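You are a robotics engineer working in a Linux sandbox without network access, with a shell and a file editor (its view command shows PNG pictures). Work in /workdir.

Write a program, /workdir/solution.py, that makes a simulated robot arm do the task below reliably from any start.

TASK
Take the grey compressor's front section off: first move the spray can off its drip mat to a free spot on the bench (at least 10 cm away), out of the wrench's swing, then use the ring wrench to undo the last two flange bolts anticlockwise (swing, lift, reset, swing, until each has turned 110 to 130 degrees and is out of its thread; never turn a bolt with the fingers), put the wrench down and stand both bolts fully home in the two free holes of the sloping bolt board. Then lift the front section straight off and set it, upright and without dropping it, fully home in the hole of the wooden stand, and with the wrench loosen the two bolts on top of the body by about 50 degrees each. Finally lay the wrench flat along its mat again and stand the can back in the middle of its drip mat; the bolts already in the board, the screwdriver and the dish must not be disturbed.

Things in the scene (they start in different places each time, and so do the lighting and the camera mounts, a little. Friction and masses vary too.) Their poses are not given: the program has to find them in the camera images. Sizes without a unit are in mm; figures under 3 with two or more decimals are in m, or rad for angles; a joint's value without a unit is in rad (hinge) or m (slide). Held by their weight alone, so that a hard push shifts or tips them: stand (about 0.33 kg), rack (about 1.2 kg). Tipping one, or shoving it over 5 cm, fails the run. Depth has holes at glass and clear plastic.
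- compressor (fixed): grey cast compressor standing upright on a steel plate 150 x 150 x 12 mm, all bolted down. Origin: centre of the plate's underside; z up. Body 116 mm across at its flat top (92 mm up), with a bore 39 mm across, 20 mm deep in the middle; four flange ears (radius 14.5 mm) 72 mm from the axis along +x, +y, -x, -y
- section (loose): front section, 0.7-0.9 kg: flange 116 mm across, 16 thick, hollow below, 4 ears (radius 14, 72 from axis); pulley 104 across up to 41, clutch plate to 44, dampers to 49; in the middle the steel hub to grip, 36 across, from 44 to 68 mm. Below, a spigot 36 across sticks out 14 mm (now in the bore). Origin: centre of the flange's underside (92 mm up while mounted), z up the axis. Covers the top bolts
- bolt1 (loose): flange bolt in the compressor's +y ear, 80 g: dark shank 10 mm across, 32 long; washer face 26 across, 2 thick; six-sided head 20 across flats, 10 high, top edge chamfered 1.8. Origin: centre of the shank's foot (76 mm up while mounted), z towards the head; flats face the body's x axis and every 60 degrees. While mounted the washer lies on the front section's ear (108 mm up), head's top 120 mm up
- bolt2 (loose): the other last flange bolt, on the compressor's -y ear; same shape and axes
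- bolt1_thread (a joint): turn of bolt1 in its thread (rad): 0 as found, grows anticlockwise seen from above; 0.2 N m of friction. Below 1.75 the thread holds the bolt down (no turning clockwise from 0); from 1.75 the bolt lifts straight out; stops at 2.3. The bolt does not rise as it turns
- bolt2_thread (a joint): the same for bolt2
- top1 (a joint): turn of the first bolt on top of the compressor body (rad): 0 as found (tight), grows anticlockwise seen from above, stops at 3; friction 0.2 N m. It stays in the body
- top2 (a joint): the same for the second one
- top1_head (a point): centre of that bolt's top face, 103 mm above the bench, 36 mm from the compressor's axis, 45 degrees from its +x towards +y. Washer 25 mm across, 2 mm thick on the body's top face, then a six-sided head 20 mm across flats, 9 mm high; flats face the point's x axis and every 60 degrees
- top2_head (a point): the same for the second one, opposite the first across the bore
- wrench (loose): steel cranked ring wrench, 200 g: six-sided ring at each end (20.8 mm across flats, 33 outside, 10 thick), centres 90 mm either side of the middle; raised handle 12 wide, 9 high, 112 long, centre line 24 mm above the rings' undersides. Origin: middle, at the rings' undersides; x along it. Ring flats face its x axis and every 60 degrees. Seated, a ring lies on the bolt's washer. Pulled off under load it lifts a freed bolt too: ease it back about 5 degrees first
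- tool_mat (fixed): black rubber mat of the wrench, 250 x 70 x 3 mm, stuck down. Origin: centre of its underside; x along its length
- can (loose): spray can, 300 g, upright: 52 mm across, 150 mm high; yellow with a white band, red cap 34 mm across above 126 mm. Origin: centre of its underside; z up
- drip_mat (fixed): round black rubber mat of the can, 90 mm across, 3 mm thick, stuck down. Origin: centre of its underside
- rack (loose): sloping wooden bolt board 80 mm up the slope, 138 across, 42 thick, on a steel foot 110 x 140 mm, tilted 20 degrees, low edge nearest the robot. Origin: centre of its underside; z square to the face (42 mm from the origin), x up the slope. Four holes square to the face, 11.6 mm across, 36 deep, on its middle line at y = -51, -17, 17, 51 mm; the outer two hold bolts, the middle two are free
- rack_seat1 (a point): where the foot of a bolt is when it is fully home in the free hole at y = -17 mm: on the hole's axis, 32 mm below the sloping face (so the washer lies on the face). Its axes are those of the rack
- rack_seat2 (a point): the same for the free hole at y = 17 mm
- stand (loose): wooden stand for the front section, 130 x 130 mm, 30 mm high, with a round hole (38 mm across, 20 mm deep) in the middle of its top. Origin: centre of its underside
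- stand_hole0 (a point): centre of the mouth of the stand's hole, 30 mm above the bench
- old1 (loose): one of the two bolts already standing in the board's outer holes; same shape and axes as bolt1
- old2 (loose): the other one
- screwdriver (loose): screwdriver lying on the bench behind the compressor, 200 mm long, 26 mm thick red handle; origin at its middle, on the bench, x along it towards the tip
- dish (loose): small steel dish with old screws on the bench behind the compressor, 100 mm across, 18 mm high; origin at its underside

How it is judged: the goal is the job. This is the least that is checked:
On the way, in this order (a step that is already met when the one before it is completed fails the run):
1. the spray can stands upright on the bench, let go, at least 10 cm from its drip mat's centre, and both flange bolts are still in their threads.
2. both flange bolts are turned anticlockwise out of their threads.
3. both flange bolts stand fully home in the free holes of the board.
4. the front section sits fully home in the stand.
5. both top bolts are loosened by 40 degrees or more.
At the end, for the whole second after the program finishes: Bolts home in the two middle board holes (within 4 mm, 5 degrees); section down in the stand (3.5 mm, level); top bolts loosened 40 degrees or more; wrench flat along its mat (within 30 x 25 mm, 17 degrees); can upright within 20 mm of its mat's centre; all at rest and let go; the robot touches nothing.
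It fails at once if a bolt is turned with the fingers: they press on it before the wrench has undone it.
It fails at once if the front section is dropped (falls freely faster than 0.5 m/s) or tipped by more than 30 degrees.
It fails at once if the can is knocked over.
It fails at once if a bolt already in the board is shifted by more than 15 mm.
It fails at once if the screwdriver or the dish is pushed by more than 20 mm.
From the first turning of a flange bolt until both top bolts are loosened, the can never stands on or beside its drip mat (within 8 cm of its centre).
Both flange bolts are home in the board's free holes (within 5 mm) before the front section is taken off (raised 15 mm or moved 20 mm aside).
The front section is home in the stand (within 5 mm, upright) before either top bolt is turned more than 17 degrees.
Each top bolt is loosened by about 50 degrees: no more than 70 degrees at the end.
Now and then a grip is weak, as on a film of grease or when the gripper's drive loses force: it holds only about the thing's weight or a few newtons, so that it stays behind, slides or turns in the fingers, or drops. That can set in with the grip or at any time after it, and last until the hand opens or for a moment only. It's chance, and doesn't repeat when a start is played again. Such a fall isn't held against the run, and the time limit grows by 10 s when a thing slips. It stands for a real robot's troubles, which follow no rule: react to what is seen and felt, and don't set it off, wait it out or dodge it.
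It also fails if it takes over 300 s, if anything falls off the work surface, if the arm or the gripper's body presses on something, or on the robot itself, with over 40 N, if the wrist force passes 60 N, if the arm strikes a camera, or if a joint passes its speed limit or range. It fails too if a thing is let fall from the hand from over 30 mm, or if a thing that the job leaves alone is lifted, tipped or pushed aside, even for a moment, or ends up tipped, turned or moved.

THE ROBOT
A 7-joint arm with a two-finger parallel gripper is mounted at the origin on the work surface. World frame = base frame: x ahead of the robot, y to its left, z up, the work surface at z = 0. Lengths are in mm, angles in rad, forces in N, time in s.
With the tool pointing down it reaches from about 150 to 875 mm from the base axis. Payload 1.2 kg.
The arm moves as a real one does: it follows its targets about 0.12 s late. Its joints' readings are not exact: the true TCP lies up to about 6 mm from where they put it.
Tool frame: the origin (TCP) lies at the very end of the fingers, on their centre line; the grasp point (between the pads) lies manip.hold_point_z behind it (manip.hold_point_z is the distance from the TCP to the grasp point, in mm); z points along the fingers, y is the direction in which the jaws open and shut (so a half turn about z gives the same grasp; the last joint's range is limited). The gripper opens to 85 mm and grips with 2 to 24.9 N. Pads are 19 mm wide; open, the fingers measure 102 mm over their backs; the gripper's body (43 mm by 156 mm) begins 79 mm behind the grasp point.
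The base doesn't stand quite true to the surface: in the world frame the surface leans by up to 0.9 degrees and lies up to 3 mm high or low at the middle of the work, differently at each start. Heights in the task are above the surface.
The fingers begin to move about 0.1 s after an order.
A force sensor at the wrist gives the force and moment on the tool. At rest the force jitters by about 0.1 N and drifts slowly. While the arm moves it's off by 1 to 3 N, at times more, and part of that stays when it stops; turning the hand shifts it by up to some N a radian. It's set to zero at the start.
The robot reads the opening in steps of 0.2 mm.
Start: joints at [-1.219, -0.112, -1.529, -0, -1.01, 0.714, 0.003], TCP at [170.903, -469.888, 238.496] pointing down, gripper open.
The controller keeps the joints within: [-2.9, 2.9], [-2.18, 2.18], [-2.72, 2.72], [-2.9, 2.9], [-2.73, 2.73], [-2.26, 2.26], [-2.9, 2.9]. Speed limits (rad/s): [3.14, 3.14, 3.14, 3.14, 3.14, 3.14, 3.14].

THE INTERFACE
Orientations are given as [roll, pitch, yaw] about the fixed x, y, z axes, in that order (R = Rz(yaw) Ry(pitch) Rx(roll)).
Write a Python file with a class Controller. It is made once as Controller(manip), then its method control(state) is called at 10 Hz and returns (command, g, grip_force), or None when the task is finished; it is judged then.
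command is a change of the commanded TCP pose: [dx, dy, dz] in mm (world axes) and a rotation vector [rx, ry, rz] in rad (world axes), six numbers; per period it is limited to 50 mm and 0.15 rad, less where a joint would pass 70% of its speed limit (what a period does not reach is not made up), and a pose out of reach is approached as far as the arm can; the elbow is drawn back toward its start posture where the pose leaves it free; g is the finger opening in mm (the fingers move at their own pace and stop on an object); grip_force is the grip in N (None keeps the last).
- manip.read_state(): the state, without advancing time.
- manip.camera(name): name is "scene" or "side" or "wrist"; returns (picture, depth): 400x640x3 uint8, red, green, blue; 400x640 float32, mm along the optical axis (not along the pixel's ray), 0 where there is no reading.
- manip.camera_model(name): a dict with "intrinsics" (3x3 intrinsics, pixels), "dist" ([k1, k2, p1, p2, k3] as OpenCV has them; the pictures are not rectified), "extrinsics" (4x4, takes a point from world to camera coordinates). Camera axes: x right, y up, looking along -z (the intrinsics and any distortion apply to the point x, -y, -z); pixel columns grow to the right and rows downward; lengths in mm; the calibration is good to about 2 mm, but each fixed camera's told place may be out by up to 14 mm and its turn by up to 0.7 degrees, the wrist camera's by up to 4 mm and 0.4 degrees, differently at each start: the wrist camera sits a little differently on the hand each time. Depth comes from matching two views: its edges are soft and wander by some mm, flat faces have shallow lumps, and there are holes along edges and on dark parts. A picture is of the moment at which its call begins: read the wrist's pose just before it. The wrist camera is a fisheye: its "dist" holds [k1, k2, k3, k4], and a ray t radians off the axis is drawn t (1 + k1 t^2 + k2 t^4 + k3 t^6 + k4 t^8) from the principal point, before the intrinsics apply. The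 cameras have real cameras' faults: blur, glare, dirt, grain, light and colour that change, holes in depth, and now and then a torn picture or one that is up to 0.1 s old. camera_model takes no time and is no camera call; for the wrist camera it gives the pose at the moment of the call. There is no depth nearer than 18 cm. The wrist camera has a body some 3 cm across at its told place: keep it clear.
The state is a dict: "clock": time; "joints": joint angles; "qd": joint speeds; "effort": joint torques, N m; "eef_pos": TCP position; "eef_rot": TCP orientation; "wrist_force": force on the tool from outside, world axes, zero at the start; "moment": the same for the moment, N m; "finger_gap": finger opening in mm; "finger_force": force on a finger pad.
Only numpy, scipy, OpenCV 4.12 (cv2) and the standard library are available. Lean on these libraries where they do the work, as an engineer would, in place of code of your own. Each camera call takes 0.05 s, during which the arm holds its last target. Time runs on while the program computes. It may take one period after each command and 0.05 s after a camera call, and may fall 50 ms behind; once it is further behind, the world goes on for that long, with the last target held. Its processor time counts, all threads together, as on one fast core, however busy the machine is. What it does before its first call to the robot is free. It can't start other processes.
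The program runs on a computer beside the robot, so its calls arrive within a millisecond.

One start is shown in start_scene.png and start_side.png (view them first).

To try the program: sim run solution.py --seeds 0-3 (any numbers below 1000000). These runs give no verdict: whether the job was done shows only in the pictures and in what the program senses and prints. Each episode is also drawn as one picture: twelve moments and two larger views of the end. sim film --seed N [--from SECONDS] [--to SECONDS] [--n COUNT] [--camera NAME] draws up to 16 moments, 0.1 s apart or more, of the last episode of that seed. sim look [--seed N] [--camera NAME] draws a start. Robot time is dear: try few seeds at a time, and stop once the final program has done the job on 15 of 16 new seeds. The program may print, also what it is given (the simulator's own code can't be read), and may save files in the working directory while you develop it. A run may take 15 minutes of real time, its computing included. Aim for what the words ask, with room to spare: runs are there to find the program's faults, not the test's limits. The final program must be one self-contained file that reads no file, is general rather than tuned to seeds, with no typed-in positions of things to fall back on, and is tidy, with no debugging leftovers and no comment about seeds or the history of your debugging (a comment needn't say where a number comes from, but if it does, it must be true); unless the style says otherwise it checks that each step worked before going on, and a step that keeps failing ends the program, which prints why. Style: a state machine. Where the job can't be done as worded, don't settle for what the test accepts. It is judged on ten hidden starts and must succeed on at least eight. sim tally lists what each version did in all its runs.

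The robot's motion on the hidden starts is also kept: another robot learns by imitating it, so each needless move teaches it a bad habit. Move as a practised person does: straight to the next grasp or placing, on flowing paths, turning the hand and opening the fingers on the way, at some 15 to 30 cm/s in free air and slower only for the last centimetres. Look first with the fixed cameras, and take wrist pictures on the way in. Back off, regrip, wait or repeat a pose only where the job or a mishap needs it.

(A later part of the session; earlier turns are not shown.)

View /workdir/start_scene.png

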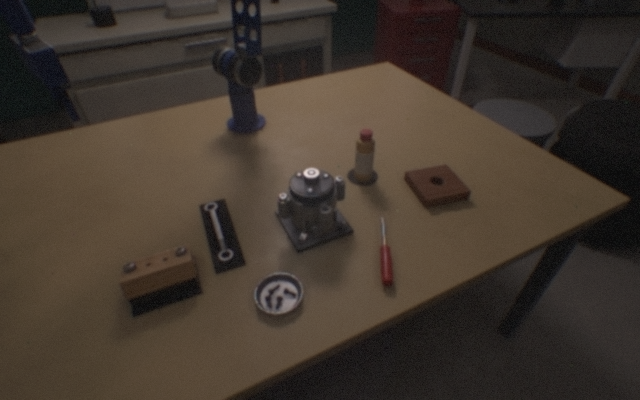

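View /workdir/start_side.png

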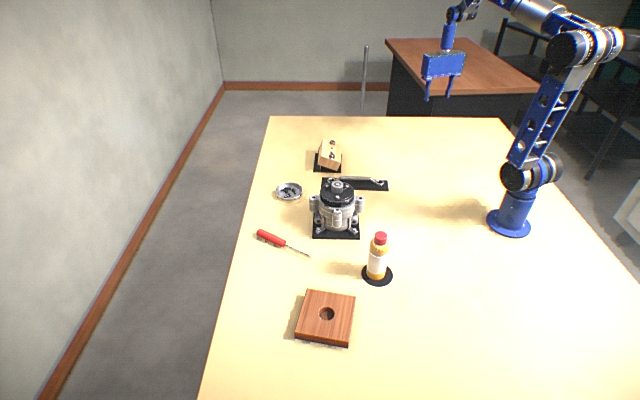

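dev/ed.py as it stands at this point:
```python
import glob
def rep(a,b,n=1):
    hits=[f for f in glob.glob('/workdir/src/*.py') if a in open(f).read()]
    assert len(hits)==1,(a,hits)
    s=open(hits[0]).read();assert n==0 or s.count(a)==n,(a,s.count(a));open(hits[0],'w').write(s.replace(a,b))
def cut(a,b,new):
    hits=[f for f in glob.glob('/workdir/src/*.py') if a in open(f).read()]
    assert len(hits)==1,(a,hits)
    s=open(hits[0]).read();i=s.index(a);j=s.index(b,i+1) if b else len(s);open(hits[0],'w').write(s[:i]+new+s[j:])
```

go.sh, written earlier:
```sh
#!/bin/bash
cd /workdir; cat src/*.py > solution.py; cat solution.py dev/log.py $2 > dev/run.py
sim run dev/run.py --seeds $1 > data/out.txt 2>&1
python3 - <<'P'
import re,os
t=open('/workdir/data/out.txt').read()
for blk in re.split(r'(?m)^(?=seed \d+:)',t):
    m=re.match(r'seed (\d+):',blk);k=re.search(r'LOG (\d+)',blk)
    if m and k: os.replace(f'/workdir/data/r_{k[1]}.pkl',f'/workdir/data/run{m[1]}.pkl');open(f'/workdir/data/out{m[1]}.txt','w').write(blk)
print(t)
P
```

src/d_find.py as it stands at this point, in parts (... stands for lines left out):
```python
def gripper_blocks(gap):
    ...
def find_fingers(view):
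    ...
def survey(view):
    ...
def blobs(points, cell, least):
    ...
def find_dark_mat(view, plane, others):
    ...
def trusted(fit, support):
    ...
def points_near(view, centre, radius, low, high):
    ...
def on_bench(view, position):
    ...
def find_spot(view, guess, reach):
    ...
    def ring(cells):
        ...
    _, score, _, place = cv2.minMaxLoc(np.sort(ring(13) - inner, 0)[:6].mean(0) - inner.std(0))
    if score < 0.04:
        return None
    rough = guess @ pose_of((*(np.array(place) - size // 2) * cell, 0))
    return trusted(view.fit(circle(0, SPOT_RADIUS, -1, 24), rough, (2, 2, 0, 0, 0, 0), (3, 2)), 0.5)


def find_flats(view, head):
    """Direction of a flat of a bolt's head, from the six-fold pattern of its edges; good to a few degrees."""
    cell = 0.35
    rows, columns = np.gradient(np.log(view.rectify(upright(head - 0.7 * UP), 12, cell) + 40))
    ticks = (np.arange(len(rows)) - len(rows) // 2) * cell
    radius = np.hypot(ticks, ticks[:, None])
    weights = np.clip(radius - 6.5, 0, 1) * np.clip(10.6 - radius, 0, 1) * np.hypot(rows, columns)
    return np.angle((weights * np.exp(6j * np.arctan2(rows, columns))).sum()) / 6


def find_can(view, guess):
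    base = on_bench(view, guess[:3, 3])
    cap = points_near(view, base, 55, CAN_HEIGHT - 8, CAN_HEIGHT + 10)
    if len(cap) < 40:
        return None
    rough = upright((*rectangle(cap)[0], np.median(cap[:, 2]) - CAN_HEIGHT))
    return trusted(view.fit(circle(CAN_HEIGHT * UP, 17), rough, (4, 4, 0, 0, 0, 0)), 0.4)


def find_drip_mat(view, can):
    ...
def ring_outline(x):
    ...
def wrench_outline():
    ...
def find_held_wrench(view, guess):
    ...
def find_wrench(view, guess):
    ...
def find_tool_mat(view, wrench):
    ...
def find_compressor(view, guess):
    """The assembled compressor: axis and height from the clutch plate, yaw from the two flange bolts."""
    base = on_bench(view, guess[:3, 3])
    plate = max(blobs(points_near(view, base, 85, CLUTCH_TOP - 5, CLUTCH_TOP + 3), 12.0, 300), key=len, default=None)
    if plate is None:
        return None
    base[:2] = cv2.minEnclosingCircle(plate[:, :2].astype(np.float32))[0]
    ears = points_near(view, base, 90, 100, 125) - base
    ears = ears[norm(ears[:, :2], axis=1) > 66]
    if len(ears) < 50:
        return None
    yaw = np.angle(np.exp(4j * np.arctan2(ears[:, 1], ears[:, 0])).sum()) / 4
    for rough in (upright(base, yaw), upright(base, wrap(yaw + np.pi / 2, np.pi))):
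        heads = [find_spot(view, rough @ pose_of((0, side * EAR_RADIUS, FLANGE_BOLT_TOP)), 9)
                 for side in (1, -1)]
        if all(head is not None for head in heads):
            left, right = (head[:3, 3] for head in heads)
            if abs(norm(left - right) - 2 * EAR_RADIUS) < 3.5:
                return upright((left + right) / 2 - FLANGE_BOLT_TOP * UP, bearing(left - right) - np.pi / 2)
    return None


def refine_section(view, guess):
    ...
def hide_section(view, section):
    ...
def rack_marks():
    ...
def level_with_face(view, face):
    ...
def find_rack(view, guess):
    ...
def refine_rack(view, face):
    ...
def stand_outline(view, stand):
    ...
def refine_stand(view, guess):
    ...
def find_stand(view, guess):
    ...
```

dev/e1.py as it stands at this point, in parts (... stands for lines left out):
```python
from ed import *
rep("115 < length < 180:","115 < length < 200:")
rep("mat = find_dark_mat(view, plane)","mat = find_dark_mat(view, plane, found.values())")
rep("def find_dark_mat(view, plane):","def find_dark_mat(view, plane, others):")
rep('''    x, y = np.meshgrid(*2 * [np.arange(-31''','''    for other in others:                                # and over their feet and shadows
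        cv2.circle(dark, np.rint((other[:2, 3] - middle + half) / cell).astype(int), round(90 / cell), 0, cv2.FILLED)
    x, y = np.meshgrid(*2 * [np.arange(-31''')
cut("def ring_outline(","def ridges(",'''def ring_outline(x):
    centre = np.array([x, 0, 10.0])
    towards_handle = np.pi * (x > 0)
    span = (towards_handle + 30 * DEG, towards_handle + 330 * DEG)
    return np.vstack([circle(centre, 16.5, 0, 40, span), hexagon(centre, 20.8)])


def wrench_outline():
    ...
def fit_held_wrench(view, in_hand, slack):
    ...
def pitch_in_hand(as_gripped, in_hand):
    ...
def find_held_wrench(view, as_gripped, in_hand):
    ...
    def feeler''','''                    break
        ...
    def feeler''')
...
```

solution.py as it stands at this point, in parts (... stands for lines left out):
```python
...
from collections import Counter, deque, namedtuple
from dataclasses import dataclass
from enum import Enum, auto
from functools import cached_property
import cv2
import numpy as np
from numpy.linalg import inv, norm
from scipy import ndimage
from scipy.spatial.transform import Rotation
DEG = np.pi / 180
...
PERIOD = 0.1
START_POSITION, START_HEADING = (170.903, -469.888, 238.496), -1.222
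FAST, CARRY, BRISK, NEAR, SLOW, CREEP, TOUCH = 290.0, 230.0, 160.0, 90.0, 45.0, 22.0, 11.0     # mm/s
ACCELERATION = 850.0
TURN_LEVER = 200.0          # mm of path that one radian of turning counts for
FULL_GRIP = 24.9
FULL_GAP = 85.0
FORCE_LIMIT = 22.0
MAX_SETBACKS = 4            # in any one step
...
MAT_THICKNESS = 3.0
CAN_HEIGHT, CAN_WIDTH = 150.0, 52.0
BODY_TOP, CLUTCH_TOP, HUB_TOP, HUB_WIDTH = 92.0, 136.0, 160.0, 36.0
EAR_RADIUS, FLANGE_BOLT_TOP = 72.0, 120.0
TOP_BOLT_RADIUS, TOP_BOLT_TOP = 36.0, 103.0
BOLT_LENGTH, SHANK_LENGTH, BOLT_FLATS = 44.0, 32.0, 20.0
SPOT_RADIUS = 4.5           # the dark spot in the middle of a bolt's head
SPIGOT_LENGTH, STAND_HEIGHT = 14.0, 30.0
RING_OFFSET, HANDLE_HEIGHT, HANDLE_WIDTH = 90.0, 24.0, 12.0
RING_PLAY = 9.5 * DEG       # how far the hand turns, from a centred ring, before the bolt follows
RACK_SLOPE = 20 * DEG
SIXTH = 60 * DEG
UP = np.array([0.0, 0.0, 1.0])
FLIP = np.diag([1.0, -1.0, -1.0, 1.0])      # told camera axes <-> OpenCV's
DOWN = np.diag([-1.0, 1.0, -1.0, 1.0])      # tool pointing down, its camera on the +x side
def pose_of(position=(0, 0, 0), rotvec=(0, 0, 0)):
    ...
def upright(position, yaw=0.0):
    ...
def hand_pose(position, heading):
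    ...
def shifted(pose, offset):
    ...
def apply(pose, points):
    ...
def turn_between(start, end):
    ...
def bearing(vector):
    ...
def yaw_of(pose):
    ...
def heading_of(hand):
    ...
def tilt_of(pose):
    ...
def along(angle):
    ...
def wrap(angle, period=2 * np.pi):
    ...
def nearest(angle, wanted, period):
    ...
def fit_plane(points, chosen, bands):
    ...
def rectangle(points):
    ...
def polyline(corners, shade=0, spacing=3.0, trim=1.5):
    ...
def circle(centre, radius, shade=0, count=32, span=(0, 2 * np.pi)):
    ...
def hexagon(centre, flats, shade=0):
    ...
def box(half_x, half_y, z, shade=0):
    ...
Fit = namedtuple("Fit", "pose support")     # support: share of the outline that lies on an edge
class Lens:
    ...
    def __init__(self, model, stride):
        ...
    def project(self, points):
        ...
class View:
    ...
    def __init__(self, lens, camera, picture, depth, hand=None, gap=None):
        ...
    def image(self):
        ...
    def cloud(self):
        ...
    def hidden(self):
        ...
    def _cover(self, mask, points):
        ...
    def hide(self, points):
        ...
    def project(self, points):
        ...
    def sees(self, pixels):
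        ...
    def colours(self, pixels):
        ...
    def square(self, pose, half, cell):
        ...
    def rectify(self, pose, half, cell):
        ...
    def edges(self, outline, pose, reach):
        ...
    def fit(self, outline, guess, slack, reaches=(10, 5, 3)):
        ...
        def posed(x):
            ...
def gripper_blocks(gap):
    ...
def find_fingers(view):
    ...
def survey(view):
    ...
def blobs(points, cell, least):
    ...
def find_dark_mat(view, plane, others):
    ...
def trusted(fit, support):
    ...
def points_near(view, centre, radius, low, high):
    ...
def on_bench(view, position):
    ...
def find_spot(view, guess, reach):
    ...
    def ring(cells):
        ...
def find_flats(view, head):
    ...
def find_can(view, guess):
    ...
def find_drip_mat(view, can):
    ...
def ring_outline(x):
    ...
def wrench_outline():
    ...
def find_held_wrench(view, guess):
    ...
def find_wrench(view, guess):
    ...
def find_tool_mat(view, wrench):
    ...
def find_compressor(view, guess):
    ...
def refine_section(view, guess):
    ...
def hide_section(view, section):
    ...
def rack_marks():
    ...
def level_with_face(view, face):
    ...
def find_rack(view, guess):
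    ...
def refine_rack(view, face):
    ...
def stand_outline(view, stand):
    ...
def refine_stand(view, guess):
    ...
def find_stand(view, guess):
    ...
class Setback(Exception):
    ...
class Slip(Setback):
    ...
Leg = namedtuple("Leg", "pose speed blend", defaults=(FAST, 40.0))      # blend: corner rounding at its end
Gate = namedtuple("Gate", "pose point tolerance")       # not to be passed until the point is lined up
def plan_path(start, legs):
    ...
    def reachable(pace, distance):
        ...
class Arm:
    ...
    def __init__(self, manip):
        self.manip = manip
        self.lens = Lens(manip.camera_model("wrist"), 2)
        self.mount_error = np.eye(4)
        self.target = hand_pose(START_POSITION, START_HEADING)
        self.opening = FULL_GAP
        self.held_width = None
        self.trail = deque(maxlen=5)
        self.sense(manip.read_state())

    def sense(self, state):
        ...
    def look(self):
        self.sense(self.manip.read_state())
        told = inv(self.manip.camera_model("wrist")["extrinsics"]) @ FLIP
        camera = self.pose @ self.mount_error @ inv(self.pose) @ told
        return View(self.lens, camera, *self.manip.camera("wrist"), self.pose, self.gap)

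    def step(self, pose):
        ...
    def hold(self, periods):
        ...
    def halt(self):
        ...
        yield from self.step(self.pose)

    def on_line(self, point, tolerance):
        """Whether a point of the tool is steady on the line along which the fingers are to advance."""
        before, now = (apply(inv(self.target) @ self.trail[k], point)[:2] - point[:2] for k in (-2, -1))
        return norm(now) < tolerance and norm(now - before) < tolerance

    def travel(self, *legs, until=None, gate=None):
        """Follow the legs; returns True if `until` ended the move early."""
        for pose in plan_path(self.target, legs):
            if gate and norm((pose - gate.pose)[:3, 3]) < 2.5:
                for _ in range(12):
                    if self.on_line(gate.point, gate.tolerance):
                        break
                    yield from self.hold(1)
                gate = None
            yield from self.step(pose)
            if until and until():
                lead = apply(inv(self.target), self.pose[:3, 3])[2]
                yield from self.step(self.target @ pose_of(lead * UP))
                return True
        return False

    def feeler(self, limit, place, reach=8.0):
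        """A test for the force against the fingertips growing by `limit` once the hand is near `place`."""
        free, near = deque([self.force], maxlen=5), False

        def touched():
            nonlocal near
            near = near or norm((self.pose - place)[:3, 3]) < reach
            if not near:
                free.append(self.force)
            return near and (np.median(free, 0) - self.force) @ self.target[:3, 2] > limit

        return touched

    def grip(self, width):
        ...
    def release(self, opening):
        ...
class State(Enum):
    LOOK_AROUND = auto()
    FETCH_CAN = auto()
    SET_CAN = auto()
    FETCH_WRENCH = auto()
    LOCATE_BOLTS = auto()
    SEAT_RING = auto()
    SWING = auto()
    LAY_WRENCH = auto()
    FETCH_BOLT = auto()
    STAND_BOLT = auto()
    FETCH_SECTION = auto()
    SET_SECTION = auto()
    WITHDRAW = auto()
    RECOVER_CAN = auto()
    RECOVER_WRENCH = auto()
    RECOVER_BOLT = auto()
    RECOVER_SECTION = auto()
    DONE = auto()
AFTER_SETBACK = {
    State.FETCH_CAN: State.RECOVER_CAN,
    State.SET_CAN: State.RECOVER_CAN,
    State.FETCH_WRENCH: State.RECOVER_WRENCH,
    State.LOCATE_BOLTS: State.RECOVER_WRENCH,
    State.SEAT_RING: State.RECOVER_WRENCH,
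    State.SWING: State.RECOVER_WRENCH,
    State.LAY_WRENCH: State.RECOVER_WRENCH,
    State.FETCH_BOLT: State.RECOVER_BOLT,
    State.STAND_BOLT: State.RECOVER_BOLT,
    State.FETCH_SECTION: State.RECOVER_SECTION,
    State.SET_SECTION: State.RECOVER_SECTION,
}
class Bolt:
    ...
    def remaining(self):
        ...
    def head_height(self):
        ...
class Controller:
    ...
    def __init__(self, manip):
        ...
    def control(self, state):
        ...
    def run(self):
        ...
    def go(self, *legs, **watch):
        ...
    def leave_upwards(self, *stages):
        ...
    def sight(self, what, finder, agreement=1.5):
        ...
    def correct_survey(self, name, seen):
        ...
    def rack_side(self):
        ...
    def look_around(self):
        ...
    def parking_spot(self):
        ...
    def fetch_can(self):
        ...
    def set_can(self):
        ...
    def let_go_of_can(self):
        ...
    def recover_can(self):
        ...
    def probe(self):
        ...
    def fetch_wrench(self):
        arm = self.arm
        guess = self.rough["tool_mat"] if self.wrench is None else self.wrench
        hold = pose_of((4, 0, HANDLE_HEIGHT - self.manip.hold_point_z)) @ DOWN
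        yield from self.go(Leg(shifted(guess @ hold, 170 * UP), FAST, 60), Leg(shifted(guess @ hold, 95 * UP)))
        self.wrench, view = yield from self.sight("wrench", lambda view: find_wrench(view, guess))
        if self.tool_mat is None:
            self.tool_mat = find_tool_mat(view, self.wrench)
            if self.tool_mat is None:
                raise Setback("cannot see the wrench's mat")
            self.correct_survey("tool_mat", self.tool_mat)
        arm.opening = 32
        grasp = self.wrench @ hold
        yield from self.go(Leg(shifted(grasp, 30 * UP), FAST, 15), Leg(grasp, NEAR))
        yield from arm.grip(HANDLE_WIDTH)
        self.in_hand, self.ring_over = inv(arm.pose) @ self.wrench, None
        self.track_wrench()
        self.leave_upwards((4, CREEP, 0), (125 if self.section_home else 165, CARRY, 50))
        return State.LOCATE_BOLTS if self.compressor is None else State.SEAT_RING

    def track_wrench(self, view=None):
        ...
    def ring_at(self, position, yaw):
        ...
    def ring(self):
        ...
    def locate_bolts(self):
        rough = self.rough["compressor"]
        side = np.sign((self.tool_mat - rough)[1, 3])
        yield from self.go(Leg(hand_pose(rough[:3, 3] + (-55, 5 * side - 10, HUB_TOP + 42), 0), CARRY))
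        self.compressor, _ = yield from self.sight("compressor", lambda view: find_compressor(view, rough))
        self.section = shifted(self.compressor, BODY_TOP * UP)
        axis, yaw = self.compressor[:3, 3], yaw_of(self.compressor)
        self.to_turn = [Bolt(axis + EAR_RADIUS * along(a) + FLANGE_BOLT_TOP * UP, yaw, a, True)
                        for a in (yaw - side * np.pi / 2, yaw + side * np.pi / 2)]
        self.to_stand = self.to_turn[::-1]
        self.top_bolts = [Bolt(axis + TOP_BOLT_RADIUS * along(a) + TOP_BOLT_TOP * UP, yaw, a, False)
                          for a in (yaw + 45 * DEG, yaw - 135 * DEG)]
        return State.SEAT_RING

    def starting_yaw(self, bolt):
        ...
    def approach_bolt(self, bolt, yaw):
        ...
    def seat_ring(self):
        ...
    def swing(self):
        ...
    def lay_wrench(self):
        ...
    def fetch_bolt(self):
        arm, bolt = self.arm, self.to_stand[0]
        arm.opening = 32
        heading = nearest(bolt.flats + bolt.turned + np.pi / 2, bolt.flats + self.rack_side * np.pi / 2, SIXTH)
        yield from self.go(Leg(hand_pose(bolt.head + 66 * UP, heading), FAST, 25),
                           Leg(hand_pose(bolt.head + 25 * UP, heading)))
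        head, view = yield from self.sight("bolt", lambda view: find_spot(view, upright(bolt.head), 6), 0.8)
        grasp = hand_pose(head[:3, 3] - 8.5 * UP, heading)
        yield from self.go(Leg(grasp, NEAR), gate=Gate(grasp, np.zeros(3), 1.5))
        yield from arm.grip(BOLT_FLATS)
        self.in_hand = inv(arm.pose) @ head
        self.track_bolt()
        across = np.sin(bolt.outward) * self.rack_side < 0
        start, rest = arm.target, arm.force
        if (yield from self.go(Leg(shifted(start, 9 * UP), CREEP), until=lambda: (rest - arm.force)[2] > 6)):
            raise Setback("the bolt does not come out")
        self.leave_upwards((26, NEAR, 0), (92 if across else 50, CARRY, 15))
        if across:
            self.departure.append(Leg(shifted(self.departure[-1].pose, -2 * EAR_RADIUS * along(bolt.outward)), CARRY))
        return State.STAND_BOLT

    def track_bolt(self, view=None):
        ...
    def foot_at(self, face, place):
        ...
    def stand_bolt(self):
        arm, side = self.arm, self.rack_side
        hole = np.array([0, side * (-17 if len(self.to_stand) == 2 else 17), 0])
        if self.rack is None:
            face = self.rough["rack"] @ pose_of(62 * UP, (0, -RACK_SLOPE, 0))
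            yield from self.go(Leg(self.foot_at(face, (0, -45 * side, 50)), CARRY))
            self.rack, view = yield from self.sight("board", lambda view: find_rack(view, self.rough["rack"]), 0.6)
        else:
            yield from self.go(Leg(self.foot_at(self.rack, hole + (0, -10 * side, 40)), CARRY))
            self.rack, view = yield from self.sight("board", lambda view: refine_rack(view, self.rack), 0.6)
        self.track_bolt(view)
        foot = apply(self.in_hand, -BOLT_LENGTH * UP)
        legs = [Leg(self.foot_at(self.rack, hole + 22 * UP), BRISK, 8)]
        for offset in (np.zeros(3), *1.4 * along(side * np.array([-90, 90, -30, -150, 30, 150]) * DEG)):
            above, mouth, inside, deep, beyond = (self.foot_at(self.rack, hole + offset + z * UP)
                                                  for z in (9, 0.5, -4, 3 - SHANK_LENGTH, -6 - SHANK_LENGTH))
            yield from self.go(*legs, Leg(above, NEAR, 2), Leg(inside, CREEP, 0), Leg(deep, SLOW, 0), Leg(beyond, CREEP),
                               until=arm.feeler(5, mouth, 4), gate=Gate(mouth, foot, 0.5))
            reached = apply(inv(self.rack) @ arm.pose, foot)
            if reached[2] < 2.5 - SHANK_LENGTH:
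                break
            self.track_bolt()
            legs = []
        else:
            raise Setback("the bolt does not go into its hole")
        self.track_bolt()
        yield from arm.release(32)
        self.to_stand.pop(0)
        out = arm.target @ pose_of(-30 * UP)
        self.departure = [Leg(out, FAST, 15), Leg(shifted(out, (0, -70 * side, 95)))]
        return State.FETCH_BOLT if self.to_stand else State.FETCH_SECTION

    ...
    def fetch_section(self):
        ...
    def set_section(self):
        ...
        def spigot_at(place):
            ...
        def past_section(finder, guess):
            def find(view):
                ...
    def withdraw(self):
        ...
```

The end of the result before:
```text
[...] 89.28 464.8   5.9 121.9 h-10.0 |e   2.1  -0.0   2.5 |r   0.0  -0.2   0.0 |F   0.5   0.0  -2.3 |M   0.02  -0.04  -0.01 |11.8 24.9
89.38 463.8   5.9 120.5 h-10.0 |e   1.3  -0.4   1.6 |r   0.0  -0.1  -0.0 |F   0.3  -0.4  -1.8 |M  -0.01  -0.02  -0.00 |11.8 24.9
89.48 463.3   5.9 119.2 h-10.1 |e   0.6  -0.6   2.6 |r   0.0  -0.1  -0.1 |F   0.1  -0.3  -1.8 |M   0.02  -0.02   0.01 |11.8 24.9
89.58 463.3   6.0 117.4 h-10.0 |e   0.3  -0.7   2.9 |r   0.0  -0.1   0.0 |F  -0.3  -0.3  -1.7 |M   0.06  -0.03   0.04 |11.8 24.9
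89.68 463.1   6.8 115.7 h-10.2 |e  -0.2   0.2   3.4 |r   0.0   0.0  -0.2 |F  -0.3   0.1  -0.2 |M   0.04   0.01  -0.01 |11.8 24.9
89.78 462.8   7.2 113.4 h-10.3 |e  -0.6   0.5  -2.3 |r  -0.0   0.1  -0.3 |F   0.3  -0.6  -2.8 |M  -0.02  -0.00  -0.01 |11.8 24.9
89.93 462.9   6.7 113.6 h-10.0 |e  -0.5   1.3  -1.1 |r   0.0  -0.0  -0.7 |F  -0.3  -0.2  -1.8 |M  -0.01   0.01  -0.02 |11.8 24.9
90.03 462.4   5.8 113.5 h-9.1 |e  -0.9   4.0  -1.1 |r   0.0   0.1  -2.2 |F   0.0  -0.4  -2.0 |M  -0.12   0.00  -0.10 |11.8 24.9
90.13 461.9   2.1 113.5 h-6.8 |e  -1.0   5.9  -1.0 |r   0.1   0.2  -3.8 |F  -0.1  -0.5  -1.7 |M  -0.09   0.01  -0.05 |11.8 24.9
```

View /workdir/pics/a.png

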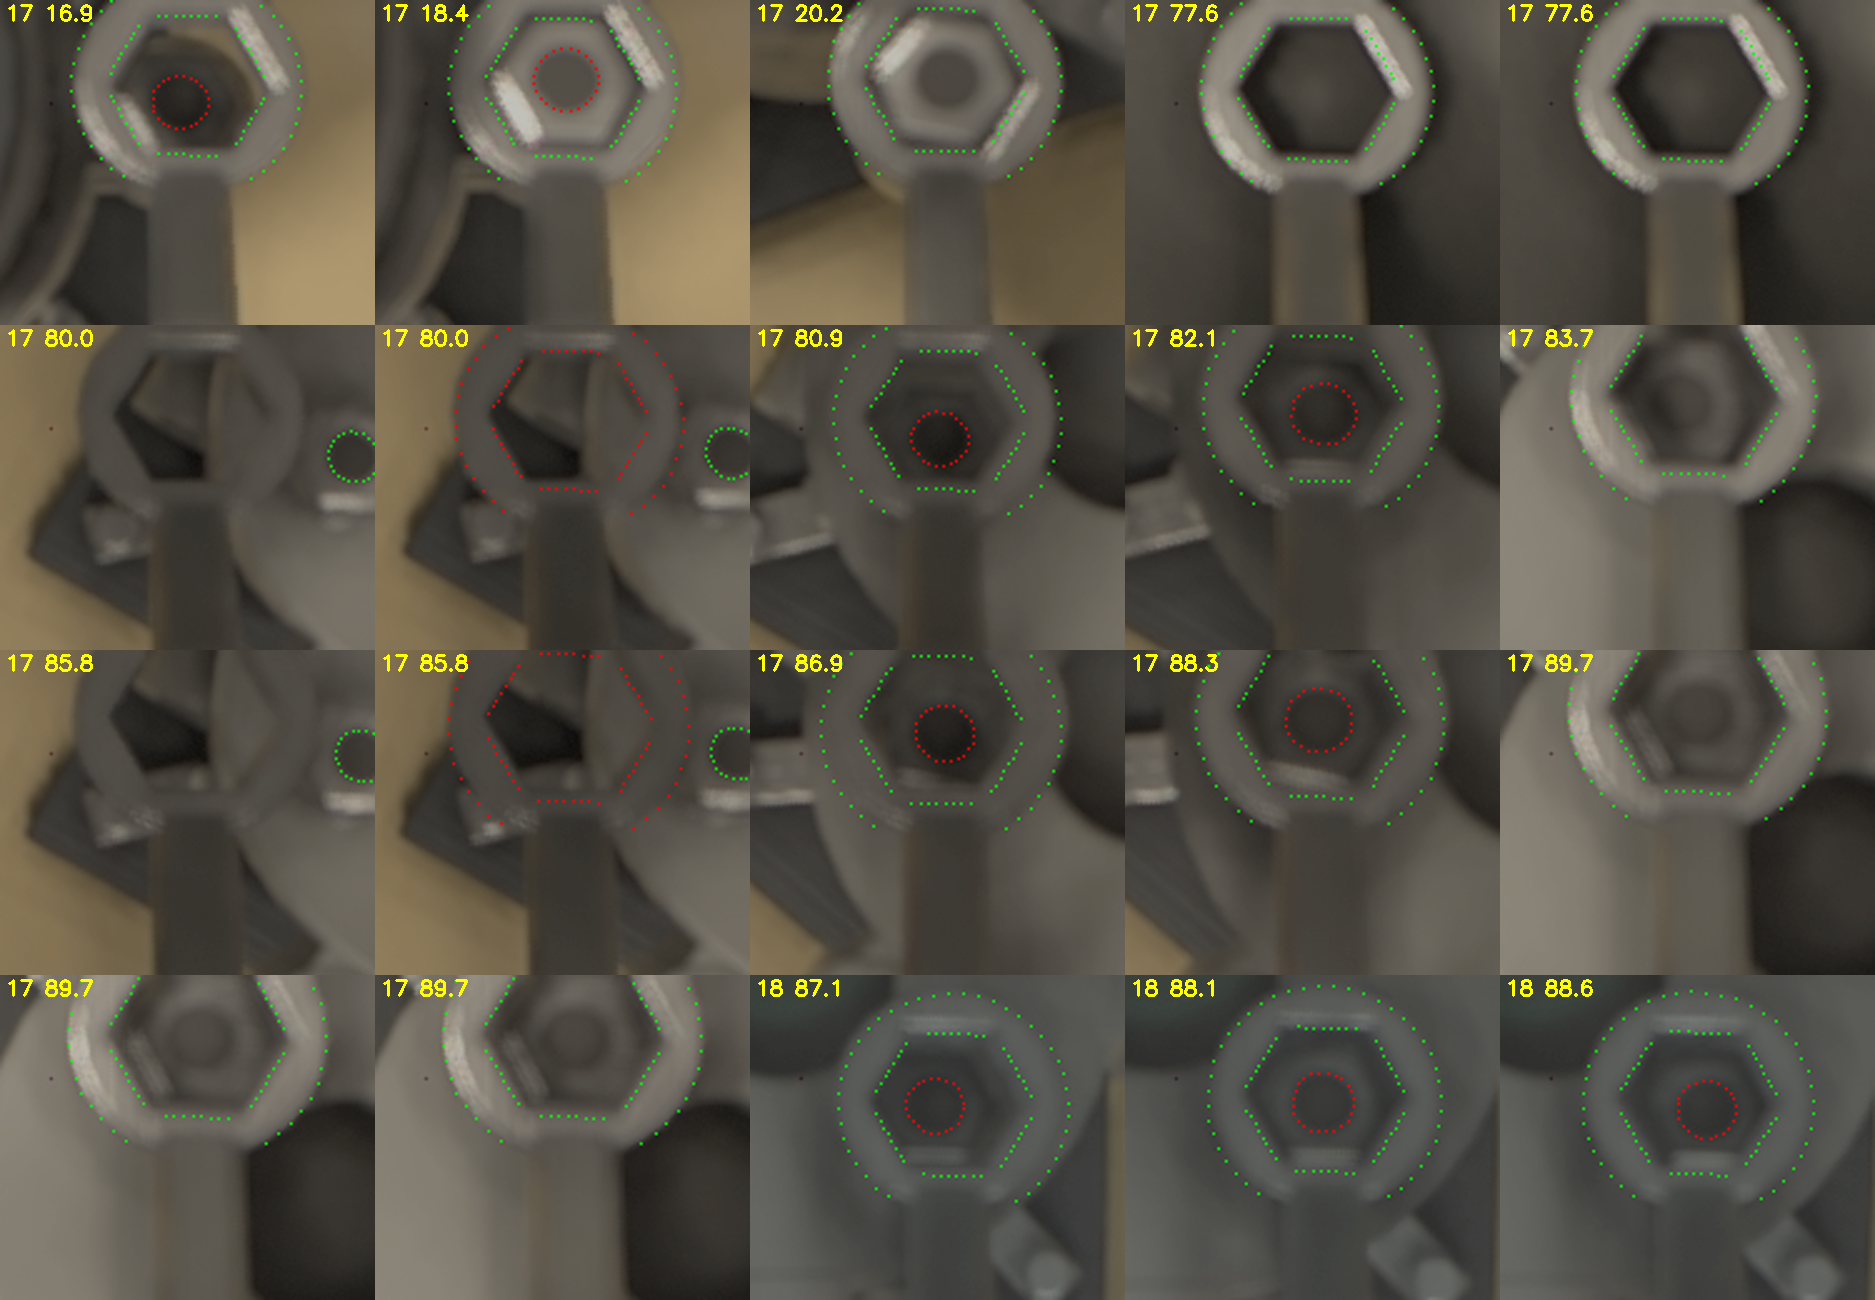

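```bash
cd /workdir; cat > dev/e1.py <<'E'
from ed import *
s=open('/workdir/src/d_find.py').read();i=s.index("def find_flats");j=s.index("def find_can")
open('/workdir/dev/log.py','a').write('\n'+s[i:j])
cut("def find_flats","def find_can","")
rep("centre = np.array([x, 0, 10.0])","centre = np.array([x, 0, 9.0])      # the edges are rounded")
rep('''            if best.support > 0.75:
                return best.pose
    return trusted(best, 0.6)
''','''            if best.support > 0.75:
                break
    return view.fit(wrench_outline(), best.pose, (2, 2, 3, 0, 0, 0.02), (5, 3, 2)).pose if best.support > 0.6 else None
''')
rep('''            if abs(norm(left - right) - 2 * EAR_RADIUS) < 3.5:
                return axis @ upright((*(left + right)[:2] / 2, 0), bearing(left - right) - np.pi / 2)
''','''            scale, eye = 2 * EAR_RADIUS / norm(left - right), apply(inv(axis), view.camera[:3, 3])
            if abs(scale - 1) < 0.02:
                middle = eye + scale * ((left + right) / 2 - eye)
                return axis @ upright(middle - FLANGE_BOLT_TOP * UP, bearing(left - right) - np.pi / 2)
''')
rep("its axis from the clutch plate, its yaw from the ears and the two bolts.","roughly from the clutch plate and the ears, then exactly from the two bolts.")
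rep('''        self.compressor, _ = yield from self.sight("compressor", lambda view: find_compressor(view, rough))
''','''        self.compressor, view = yield from self.sight("compressor", lambda view: find_compressor(view, rough), 1.0)
        by_size, by_depth = ((view.camera - base)[2, 3] for base in (self.compressor, on_bench(view, self.compressor)))
        self.arm.depth_scale = float(by_size / by_depth)
        dbg('scale', by_depth - by_size)
''')
rep("        self.mount_error = np.eye(4)\n","        self.mount_error, self.depth_scale = np.eye(4), 1.0\n")
rep('''        return View(self.lens, camera, *self.manip.camera("wrist"), self.pose, self.gap)''','''        picture, depth = self.manip.camera("wrist")
        return View(self.lens, camera, picture, self.depth_scale * depth, self.pose, self.gap)''')
cut("    def travel(","    def feeler(",'''    def travel(self, *legs, until=None, flow_on=False):
        """Follow the legs, without the final stop if `flow_on`; returns True if `until` ended the move early."""
        for pose in plan_path(self.target, legs)[:-1 if flow_on else None]:
            yield from self.step(pose)
            if until and until():
                yield from self.relax()
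                return True
        return False

    def insert(self, mouth, point, depth, speed, limit, patience=0):
        """Advance along the fingers until `point` of the tool is about `depth` past its place at the pose `mouth`.

        Returns whether it met a force of `limit`; short of the bottom that may last `patience` periods.
        The pace is steady through the mouth, because joints that stop stick and then jerk the hand aside.
        """
        rest, felt = self.steady_force, False
        offset = apply(inv(mouth) @ self.target, point) - point
        advance, share = offset[2], 1.0
        while advance < depth + 3 and not felt:
            advance += PERIOD * (CREEP if advance < 5 else np.clip(5 * (depth - advance), TOUCH, speed))
            share = max(share - 1 / 3, 0)
            yield from self.step(mouth @ pose_of((*share * offset[:2], advance)))
            dbg('   ins', apply(inv(mouth) @ self.pose, point) - point, (self.force - rest) @ mouth[:3, :3])
            if (rest - self.force) @ mouth[:3, 2] > limit and advance > -3:
                patience -= 1
                felt = patience < 0 or advance > depth - 2
        yield from self.relax()
        return felt

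''')
rep("    in_doubt: bool = False      # whether `turned` needs checking against a picture\n","")
rep('''            return State.LOCATE_BOLTS
''','''            return State.LOCATE_BOLTS
        self.to_turn = [bolt for bolt in self.to_turn if not bolt.finished]
''')
rep("(58, 32) if bolt.on_flange else (22, 20)","(58, 34) if bolt.on_flange else (30, 28)")
cut("        head, view = yield from self.sight(\"bolt\", lambda view: find_spot(view, bolt.head, 7)","    def put_wrench_on_mat",'''        bolt.head, view = yield from self.sight("bolt", lambda view: find_spot(view, bolt.head, 7), 0.6)
        self.track_wrench(view)
        return Leg(self.ring_at(bolt, (low - 3) * UP, angle), BRISK, 10)

    def seat_ring(self):
        arm, bolt = self.arm, self.to_turn[0]
        if self.ring_over is bolt:
            arc = np.linspace(yaw_of(self.ring_from(bolt)), bolt.starting_angle(), 7)[2:]
            legs = [Leg(self.ring_at(bolt, z * UP, angle)) for angle, z in zip(arc, (15, 19, 21, 20, 18))]
        else:
            legs = [(yield from self.approach_bolt(bolt))]
        self.ring_over = bolt
        for twist in np.array([0, 0, 7, -7, 15, -15]) * DEG:
            hover = Leg(self.ring_at(bolt, 10 * UP, bolt.starting_angle() + twist), NEAR)
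            yield from self.go(*legs, hover, flow_on=bool(legs))
            head = find_spot(self.track_wrench(), bolt.head, 1.8)
            dbg('hover', head is not None and (inv(bolt.head) @ head)[:2, 3])
            aim = (bolt.head if head is None else (head + bolt.head) / 2)[:3, 3]     # the ring shades the spot
            ring, untouched = apply(self.in_hand, (RING_OFFSET, 0, 0)), self.in_hand
            self.free_force, self.free_moment = arm.steady_force, arm.moment
            mouth = shifted(arm.target, aim - apply(arm.target, ring))
            felt = yield from arm.insert(mouth, ring, bolt.head_height, CREEP, 1.4, 1)
            head = find_spot(self.track_wrench(), bolt.head, 2.5)
            dbg('seat', self.ring_from(bolt)[:3, 3], head is not None and (inv(bolt.head) @ head)[:2, 3], felt)
            bolt.head = bolt.head if head is None else head
            if not felt and pitch_in_hand(untouched, self.in_hand) < -2.2 * DEG:
                arm.grip_failed = True
                raise Setback("the wrench gives way in the fingers")
            if self.ring_from(bolt)[2, 3] < 3.5 - bolt.head_height:
                return State.SWING
            legs = []
        arm.grip_failed = True
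        raise Setback("the ring does not go on the bolt")

    def swing(self):
        """Swing the wrench about the bolt, which counts as turned only as far as its friction is felt."""
        arm, bolt = self.arm, self.to_turn[0]
        ring, goal = self.ring_from(bolt), bolt.turned + bolt.stroke
        last_angle = bolt.starting_angle() + bolt.stroke + RING_PLAY
        seated = shifted(inv(bolt.head) @ arm.pose, (*-ring[:2, 3], 0))
        sweep = last_angle + GRIP_GIVE - yaw_of(ring)

        def swung(angle, rise):
            return bolt.head @ upright(rise * UP, angle) @ seated

        torques, rise = deque([0, 0, 0], maxlen=3), 1.3
        shares = np.linspace(0, 1, 7 + int(sweep / (7 * DEG)))[1:]
        for share in (*shares ** 2 * (3 - 2 * shares), 1):
            yield from arm.step(swung(share * sweep, rise))
            push = self.free_force - arm.force
            rise = np.clip(rise - 0.3 * (push[2] + 0.7), 0, 3)      # rest lightly on the washer
            leverage = np.cross((arm.pose - bolt.head)[:3, 3] / 1000, push)[2]
            torques.append((self.free_moment - arm.moment)[2] + max(leverage, 0) / 2)       # force is the less certain
            dbg('   tq', round(torques[-1], 2))
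            if np.median(torques) > 0.1:
                bolt.turned = max(bolt.turned, goal + yaw_of(self.ring_from(bolt)) - GRIP_GIVE - last_angle)
        self.track_wrench()
        dbg('swung', round(bolt.turned / DEG, 1), -self.ring_from(bolt)[2, 3])
        if bolt.turned < goal - 4 * DEG:
            raise Setback("the bolt did not follow the wrench")
        eased = sweep - 8 * DEG
        self.departure = [Leg(swung(eased, rise), NEAR, 0.1), Leg(swung(eased, 9 - ring[2, 3]), SLOW, 4)]
        return self.next_with_wrench()

''')
rep("self.departure.append(Leg(shifted(last, (high - 9) * UP)","self.departure.append(Leg(shifted(last, (high - 9) * UP)")
rep("pose_of(-8.5 * UP) @ DOWN","pose_of(-7.6 * UP) @ DOWN")
rep('''        yield from arm.grip(BOLT_FLATS)
        self.track_bolt(standing=True)
        self.free_force = arm.force
''','''        self.free_force = arm.steady_force
        yield from arm.grip(BOLT_FLATS)
        self.track_bolt(standing=True)
''')
rep("yield from self.go(*legs, Leg(self.foot_at(self.rack, hole + offset + 7 * UP), NEAR))","yield from self.go(*legs, Leg(self.foot_at(self.rack, hole + offset + 11 * UP), NEAR), flow_on=bool(legs))")
rep("hole + 22 * UP), BRISK, 8)","hole + 28 * UP), BRISK, 8)")
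rep("yield from self.go(*legs, Leg(self.spigot_at(offset + 8 * UP), NEAR))","yield from self.go(*legs, Leg(self.spigot_at(offset + 14 * UP), SLOW), flow_on=bool(legs))")
rep("legs = [Leg(self.spigot_at(45 * UP), CARRY, 25)]","legs = [Leg(self.spigot_at(55 * UP), CARRY, 25), Leg(self.spigot_at(22 * UP), NEAR, 0)]")
rep('''        yield from arm.hold(3)
        arm.look()
        return State.DONE''','''        yield from arm.hold(3)
        arm.look()
        raise Setback("the bolt has fallen")''')
E
python3 dev/e1.py
cat > dev/sum.sh <<'E'
cd /workdir
for s in $@; do grep -E 'ring|seat|swung|[A-Z]:|seed.*ran|peaks|done|Giv|Error|File|home|insert| can|scale|found' data/out$s.txt | sed 's/(forces.*limit)//' | awk '/   ring/{r=$0;sub(/.*\] \[/,"",r);next}/seat|swung/{print $0 "   |" r;next}{print}'; done
E
cat > dev/ins.py <<'E'
import re,sys,numpy as np
for sd in sys.argv[1:]:
    rows=[];out={};tq=[];T=[]
    for l in open(f'/workdir/data/out{sd}.txt'):
        if '  ins [' in l: rows.append([float(x) for x in re.findall(r'-?\d+\.\d*(?:e-?\+?\d+)?',l)][1:])
        if '  tq ' in l: tq.append(float(l.split()[-1]))
        if 'swung' in l and tq: T.append('%.2f'%min(tq[7:] or [9]));tq=[]
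        m=re.search(r'(seat|insert|home\?) \[',l)
        if m and rows:
            r=np.array(rows);rows=[];z=np.maximum.accumulate(r[:,2])
            out.setdefault(m[1],[]).append('%.1f/%.0f'%(max(np.hypot(np.interp(a,z,r[:,0]),np.interp(a,z,r[:,1])) for a in(-1,1)),r[-1,2]))
    print(sd,' | '.join(' '.join(v) for v in out.values()),' tq',*T)
E
dev/go.sh 7,15,17,19-23 >/dev/null; python3 dev/ins.py 7 15 17 19 20 21 22 23; bash dev/sum.sh 7 15 17 19 20 21 22 23 | grep -v swung
```

```text
7 0.2/12 0.6/12 1.3/11 0.4/11 0.7/10 1.0/9 | 0.7/2 0.8/34 2.7/32 | 1.9/14  tq 0.16 0.19 0.22 0.27 0.18 0.24
15 0.1/12 0.5/12 1.4/11 0.5/11 0.3/11 1.3/10 | 2.9/1 1.2/32 0.5/32 | 1.1/15  tq 0.20 0.18 0.23 0.28 0.19 0.23
17 1.2/10 0.6/11 0.6/11 0.3/11 0.2/12 0.5/9 | 0.7/31 3.3/1 0.6/33 | 0.9/14  tq 0.18 0.22 0.17 0.19 0.15 0.16
19 1.0/10 0.4/11 0.0/12 0.6/12 | 0.1/31 3.4/1 1.4/2 2.4/4 1.3/6 2.3/8 1.7/10 2.4/12 1.5/14  tq 0.23 0.22 0.14 0.13
20 0.2/12 0.4/12 0.2/11 1.8/10 0.3/11 0.1/11 | 1.0/32 0.7/32 | 0.9/13  tq 0.20 0.16 0.24 0.20 0.21 0.19
21 1.4/11 2.4/10 1.0/12 2.7/12 | 1.5/2 1.4/3 1.5/5 0.8/6 2.3/9 2.4/11 2.3/14 2.4/16  tq 0.24 0.23 0.20 0.21
22 1.3/13 1.9/10 2.1/9 1.1/11 0.5/12 | 3.6/1 1.6/3 0.8/5 0.7/7 2.7/10 1.5/13 2.4/16 1.7/19  tq 0.29 0.25 0.12 0.17
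23 0.5/11 3.2/3 1.0/11 0.2/11 0.7/11 0.2/10 0.3/11 | 2.0/1 1.3/33 0.5/32 | 0.9/14  tq 0.27 0.28 0.24 0.23 0.21 0.36
seed 7: ran (105.47 s, 0.68 s of it while the program computed)
  peaks : {'wrist_N': 12.48, 'joint_speed': 0.48}
      15.8 scale -2.024525318957558
      20.2 seat [  0.46  -0.42 -11.56] [ 0.02 -0.48] False   | 0.   -0.44 -0.16]
      25.8 seat [  0.1   -0.19 -11.8 ] [-0.28 -0.24] True   | 0.   -0.53 -0.11]
      32.3 seat [ 1.13 -0.01 -9.75] [ 0.15 -0.45] True   | 0.   -1.29  0.04]
      37.7 seat [ 0.49 -0.35 -9.98] [-0.2  -0.74] True   | 0.   -1.32  0.08]
      51.4 insert [ 4.27 -2.5  -3.27]
      54.0 insert [  0.38  -0.95 -33.4 ]
      64.4 insert [  0.29  -0.38 -31.46]
      75.1 home? [ 0.22 -0.53 29.58] 0.27053305269625116
      85.2 seat [  0.46   0.05 -10.05] [ 0.2  -0.19] True   |-0.    0.03 -0.08]
      90.9 seat [  0.34  -0.72 -12.02] [ 0.52 -0.32] True   |-0.    1.28  0.42]
     104.1 can [-0.34  1.25 -1.21]
     104.1 Job done.
seed 15: ran (111.37 s, 0.47 s of it while the program computed)
  peaks : {'wrist_N': 13.69, 'joint_speed': 0.48}
      14.5 LOCATE_BOLTS: the grip has gone weak
      18.2 found [ 503.53 -220.19   -1.16] 0.9026101092473597
      22.2 scale -0.45732363863186265
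      26.5 seat [ 0.51 -0.4  -9.78] [ 0.37 -0.12] True   | 0.   -1.14  0.44]
      32.0 seat [  0.11  -0.93 -10.11] [-0.32 -0.58] True   | 0.01 -1.18  0.57]
      38.3 seat [ 1.17 -0.42 -9.27] [ 0.74 -0.31] True   | 0.   -0.67  0.64]
      43.7 seat [ 0.37 -0.22 -9.53] [-0.22 -0.05] True   | 0.   -0.85  0.6 ]
      57.5 insert [ 1.93 -2.94 -1.81]
      60.0 insert [  0.06  -0.64 -32.32]
      70.4 insert [  0.12  -1.12 -31.61]
      80.8 home? [ 0.18 -0.48 28.98] 0.04748483557769132
      91.2 seat [ 0.81 -0.35 -8.96] [ 0.43 -0.31] True   | 0.   -1.09  0.55]
      96.8 seat [ 0.99 -0.46 -8.8 ] [ 0.53 -0.38] True   | 0.   -0.7   0.62]
     110.0 can [ 1.21  2.08 -0.28]
     110.0 Job done.
seed 17: ran (102.68 s, 0.53 s of it while the program computed)
  peaks : {'wrist_N': 10.22, 'joint_speed': 0.47}
      14.8 scale -1.4528934032461507
      18.1 seat [  0.28  -0.07 -12.65] [ 0.77 -0.53] True   |-0.01  1.57  0.17]
      23.5 seat [ -0.88  -0.3  -12.24] [-0.34 -0.51] True   |-0.    1.07  0.09]
      31.2 seat [  0.33   0.14 -10.59] [0.09 0.11] True   | 0.   -1.37  0.38]
      36.8 seat [ -0.04  -0.69 -10.44] [-0.36 -0.44] True   | 0.   -1.3   0.41]
      51.7 insert [ -0.    -1.89 -31.26]
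      59.7 insert [ 4.5  -3.9  -2.33]
      62.3 insert [  0.65  -1.27 -33.42]
      72.9 home? [-0.52  0.43 29.55] 0.06212062931609607
      81.5 seat [ 0.25 -0.67 -9.95] [ 0.08 -0.56] False   | 0.   -0.1   0.38]
      87.4 seat [ 0.79 -0.14 -9.11] [ 0.58 -0.35] True   | 0.   -0.09  0.06]
     101.3 can [-0.8   0.11 -0.84]
     101.3 Job done.
seed 19: ran (80.67 s, 0.82 s of it while the program computed)
  peaks : {'wrist_N': 16.8, 'joint_speed': 0.48}
      15.4 scale 1.199412272866141
      18.8 seat [ 1.28 -0.1  -9.56] [ 1.   -0.23] True   | 0.   -0.53  0.47]
      24.2 seat [ 0.05 -0.17 -9.71] [-0.3  -0.17] True   | 0.   -0.84  0.38]
      32.0 seat [ 0.57 -0.28 -9.32] [0.31 0.02] True   | 0.   -1.74  0.43]
      37.5 seat [-0.03 -0.89 -9.97] [-0.52 -0.5 ] True   | 0.   -1.35  0.49]
      52.4 insert [  0.33  -0.75 -31.12]
      60.9 insert [ 5.14 -4.66 -2.02]
      62.5 insert [ 3.91 -4.17 -3.63]
      64.2 insert [ 7.06 -8.86 -5.4 ]
      65.8 insert [ 4.6  -5.49 -7.09]
      67.7 insert [ 8.63 -9.02 -9.66]
      69.5 insert [  3.65  -8.03 -11.13]
      71.5 insert [  9.23  -8.3  -13.91]
      73.5 insert [  4.28  -7.35 -15.27]
      73.5 STAND_BOLT: the bolt does not go into its hole
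      75.4 STAND_BOLT: cannot see the board
      76.8 STAND_BOLT: cannot see the board
      78.1 STAND_BOLT: cannot see the board
      79.4 STAND_BOLT: cannot see the board
      79.4 Giving up: STAND_BOLT keeps failing (cannot see the board).
seed 20: ran (104.42 s, 0.62 s of it while the program computed)
  peaks : {'wrist_N': 9.54, 'joint_speed': 0.47}
      13.6 LOCATE_BOLTS: the grip has gone weak
      15.2 found [ 494.61 -202.28    5.59] 0.8208115122284708
      19.1 scale -1.2924069090340708
      23.3 seat [  0.18  -0.23 -10.36] [0.3  0.18] False   | 0.   -1.06  0.92]
      28.8 seat [  0.02  -0.2  -10.79] [0.1  0.34] True   | 0.   -0.81  0.87]
      35.1 seat [  0.54   0.   -10.18] [ 0.66 -0.09] True   | 0.  -0.1  0.7]
      40.5 seat [ -0.03  -0.48 -10.78] [-0.05 -0.41] True   | 0.   -0.11  0.5 ]
      55.7 insert [  0.32   0.66 -32.27]
      64.7 insert [  0.3    1.23 -31.69]
      74.9 home? [ 0.36  0.68 31.34] 0.1509723247095535
      83.8 seat [ 0.07 -0.36 -9.55] [ 0.14 -0.1 ] True   | 0.01 -0.58  0.95]
      89.8 seat [  0.    -0.69 -10.01] [ 0.11 -0.55] False   |0.   0.07 0.8 ]
     103.0 can [ 1.64  0.35 -0.61]
     103.0 Job done.
seed 21: ran (73.33 s, 0.62 s of it while the program computed)
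  peaks : {'wrist_N': 16.4, 'joint_speed': 0.47}
       5.0 SET_CAN: the grip has gone weak
      18.4 scale 0.8282670995120043
      21.9 seat [ 1.19  0.13 -9.74] [ 0.5  -0.41] True   | 0.   -1.29  0.35]
      27.2 seat [  0.05  -0.27 -10.11] [-0.52 -0.74] True   | 0.   -0.79  0.33]
      35.0 seat [  0.56   0.1  -11.03] [0.41 0.07] False   | 0.   -0.67  0.11]
      40.4 seat [ -0.12  -0.83 -11.77] [-0.34 -0.47] False   | 0.   -0.1   0.31]
      53.6 insert [ 4.3  2.4 -2.9]
      55.2 insert [ 3.98  2.74 -3.74]
      56.9 insert [ 7.77  5.65 -5.56]
      58.6 insert [ 5.64  1.74 -7.73]
      60.4 insert [  8.66   4.54 -10.2 ]
      62.3 insert [  4.46   3.52 -12.17]
      64.3 insert [  8.7    2.77 -15.19]
      66.3 insert [  4.08   1.7  -17.19]
      66.3 STAND_BOLT: the bolt does not go into its hole
      68.1 STAND_BOLT: cannot see the board
      69.4 STAND_BOLT: cannot see the board
      70.7 STAND_BOLT: cannot see the board
      72.0 STAND_BOLT: cannot see the board
      72.0 Giving up: STAND_BOLT keeps failing (cannot see the board).
seed 22: ran (82.7 s, 1.0 s of it while the program computed)
  peaks : {'wrist_N': 17.76, 'joint_speed': 0.47}
      15.3 scale 0.2309760431531913
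      18.8 seat [ 0.72  0.15 -8.99] [ 0.02 -0.45] False   | 0.01 -3.63  0.16]
      18.8 SEAT_RING: the wrench gives way in the fingers
      24.0 found [457.39 218.42   2.19] 0.37914361084265324
      30.8 seat [ 1.05 -0.61 -8.7 ] [ 0.39 -0.9 ] True   | 0.   -1.46 -0.18]
      36.0 seat [ 0.11 -0.25 -8.5 ] [-0.17 -0.47] True   | 0.   -1.44 -0.3 ]
      43.8 seat [  0.41  -0.5  -10.3 ] [ 0.25 -0.41] True   | 0.   -1.06 -0.23]
      49.2 seat [ -0.13  -0.52 -10.58] [-0.48 -0.46] False   | 0.   -0.88 -0.03]
      62.8 insert [ 5.66  3.39 -2.23]
      64.3 insert [ 4.57  2.36 -4.53]
      66.0 insert [ 7.67  4.98 -6.39]
      67.8 insert [ 5.53  0.88 -8.38]
      69.5 insert [  9.18   3.85 -10.9 ]
      71.5 insert [  9.03   4.19 -14.36]
      73.5 insert [  7.8    1.66 -16.77]
      75.7 insert [  6.6    2.58 -19.74]
      75.7 STAND_BOLT: the bolt does not go into its hole
      77.5 STAND_BOLT: cannot see the board
      78.8 STAND_BOLT: cannot see the board
      80.1 STAND_BOLT: cannot see the board
      81.4 STAND_BOLT: cannot see the board
      81.4 Giving up: STAND_BOLT keeps failing (cannot see the board).
seed 23: ran (103.02 s, 0.57 s of it while the program computed)
  peaks : {'wrist_N': 13.36, 'joint_speed': 0.47}
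      14.7 scale -0.00489613766075081
      18.0 seat [ 0.59 -0.21 -9.02] [ 0.08 -0.3 ] True   | 0.   -0.85  0.6 ]
      23.0 seat [ 2.13 -2.52 -0.1 ] [-0.2  -0.54] True   | 0.01 -2.91  0.68]
      24.9 seat [ 0.44 -0.04 -9.44] [-0.18  0.01] True   | 0.01 -3.08  0.55]
      32.6 seat [ 0.12 -0.06 -9.36] [0.04 0.09] True   | 0.02 -3.48  0.29]
      38.1 seat [-0.21 -0.62 -9.18] [-0.26 -0.58] True   | 0.02 -3.7   0.29]
      52.1 insert [ 4.04 -2.39 -2.22]
      54.7 insert [  0.61  -0.25 -33.04]
      63.8 insert [ -0.27   0.12 -32.24]
      74.1 home? [ 0.44  0.34 29.62] 0.3512272897069355
      82.5 seat [ 0.76 -0.35 -8.45] [ 0.1  -0.54] True   | 0.01 -1.42  0.38]
      88.2 seat [ 1.06 -0.06 -8.51] [ 0.58 -0.27] True   | 0.01 -1.17  0.64]
     101.6 can [-0.4  -0.55  0.82]
     101.6 Job done.
```

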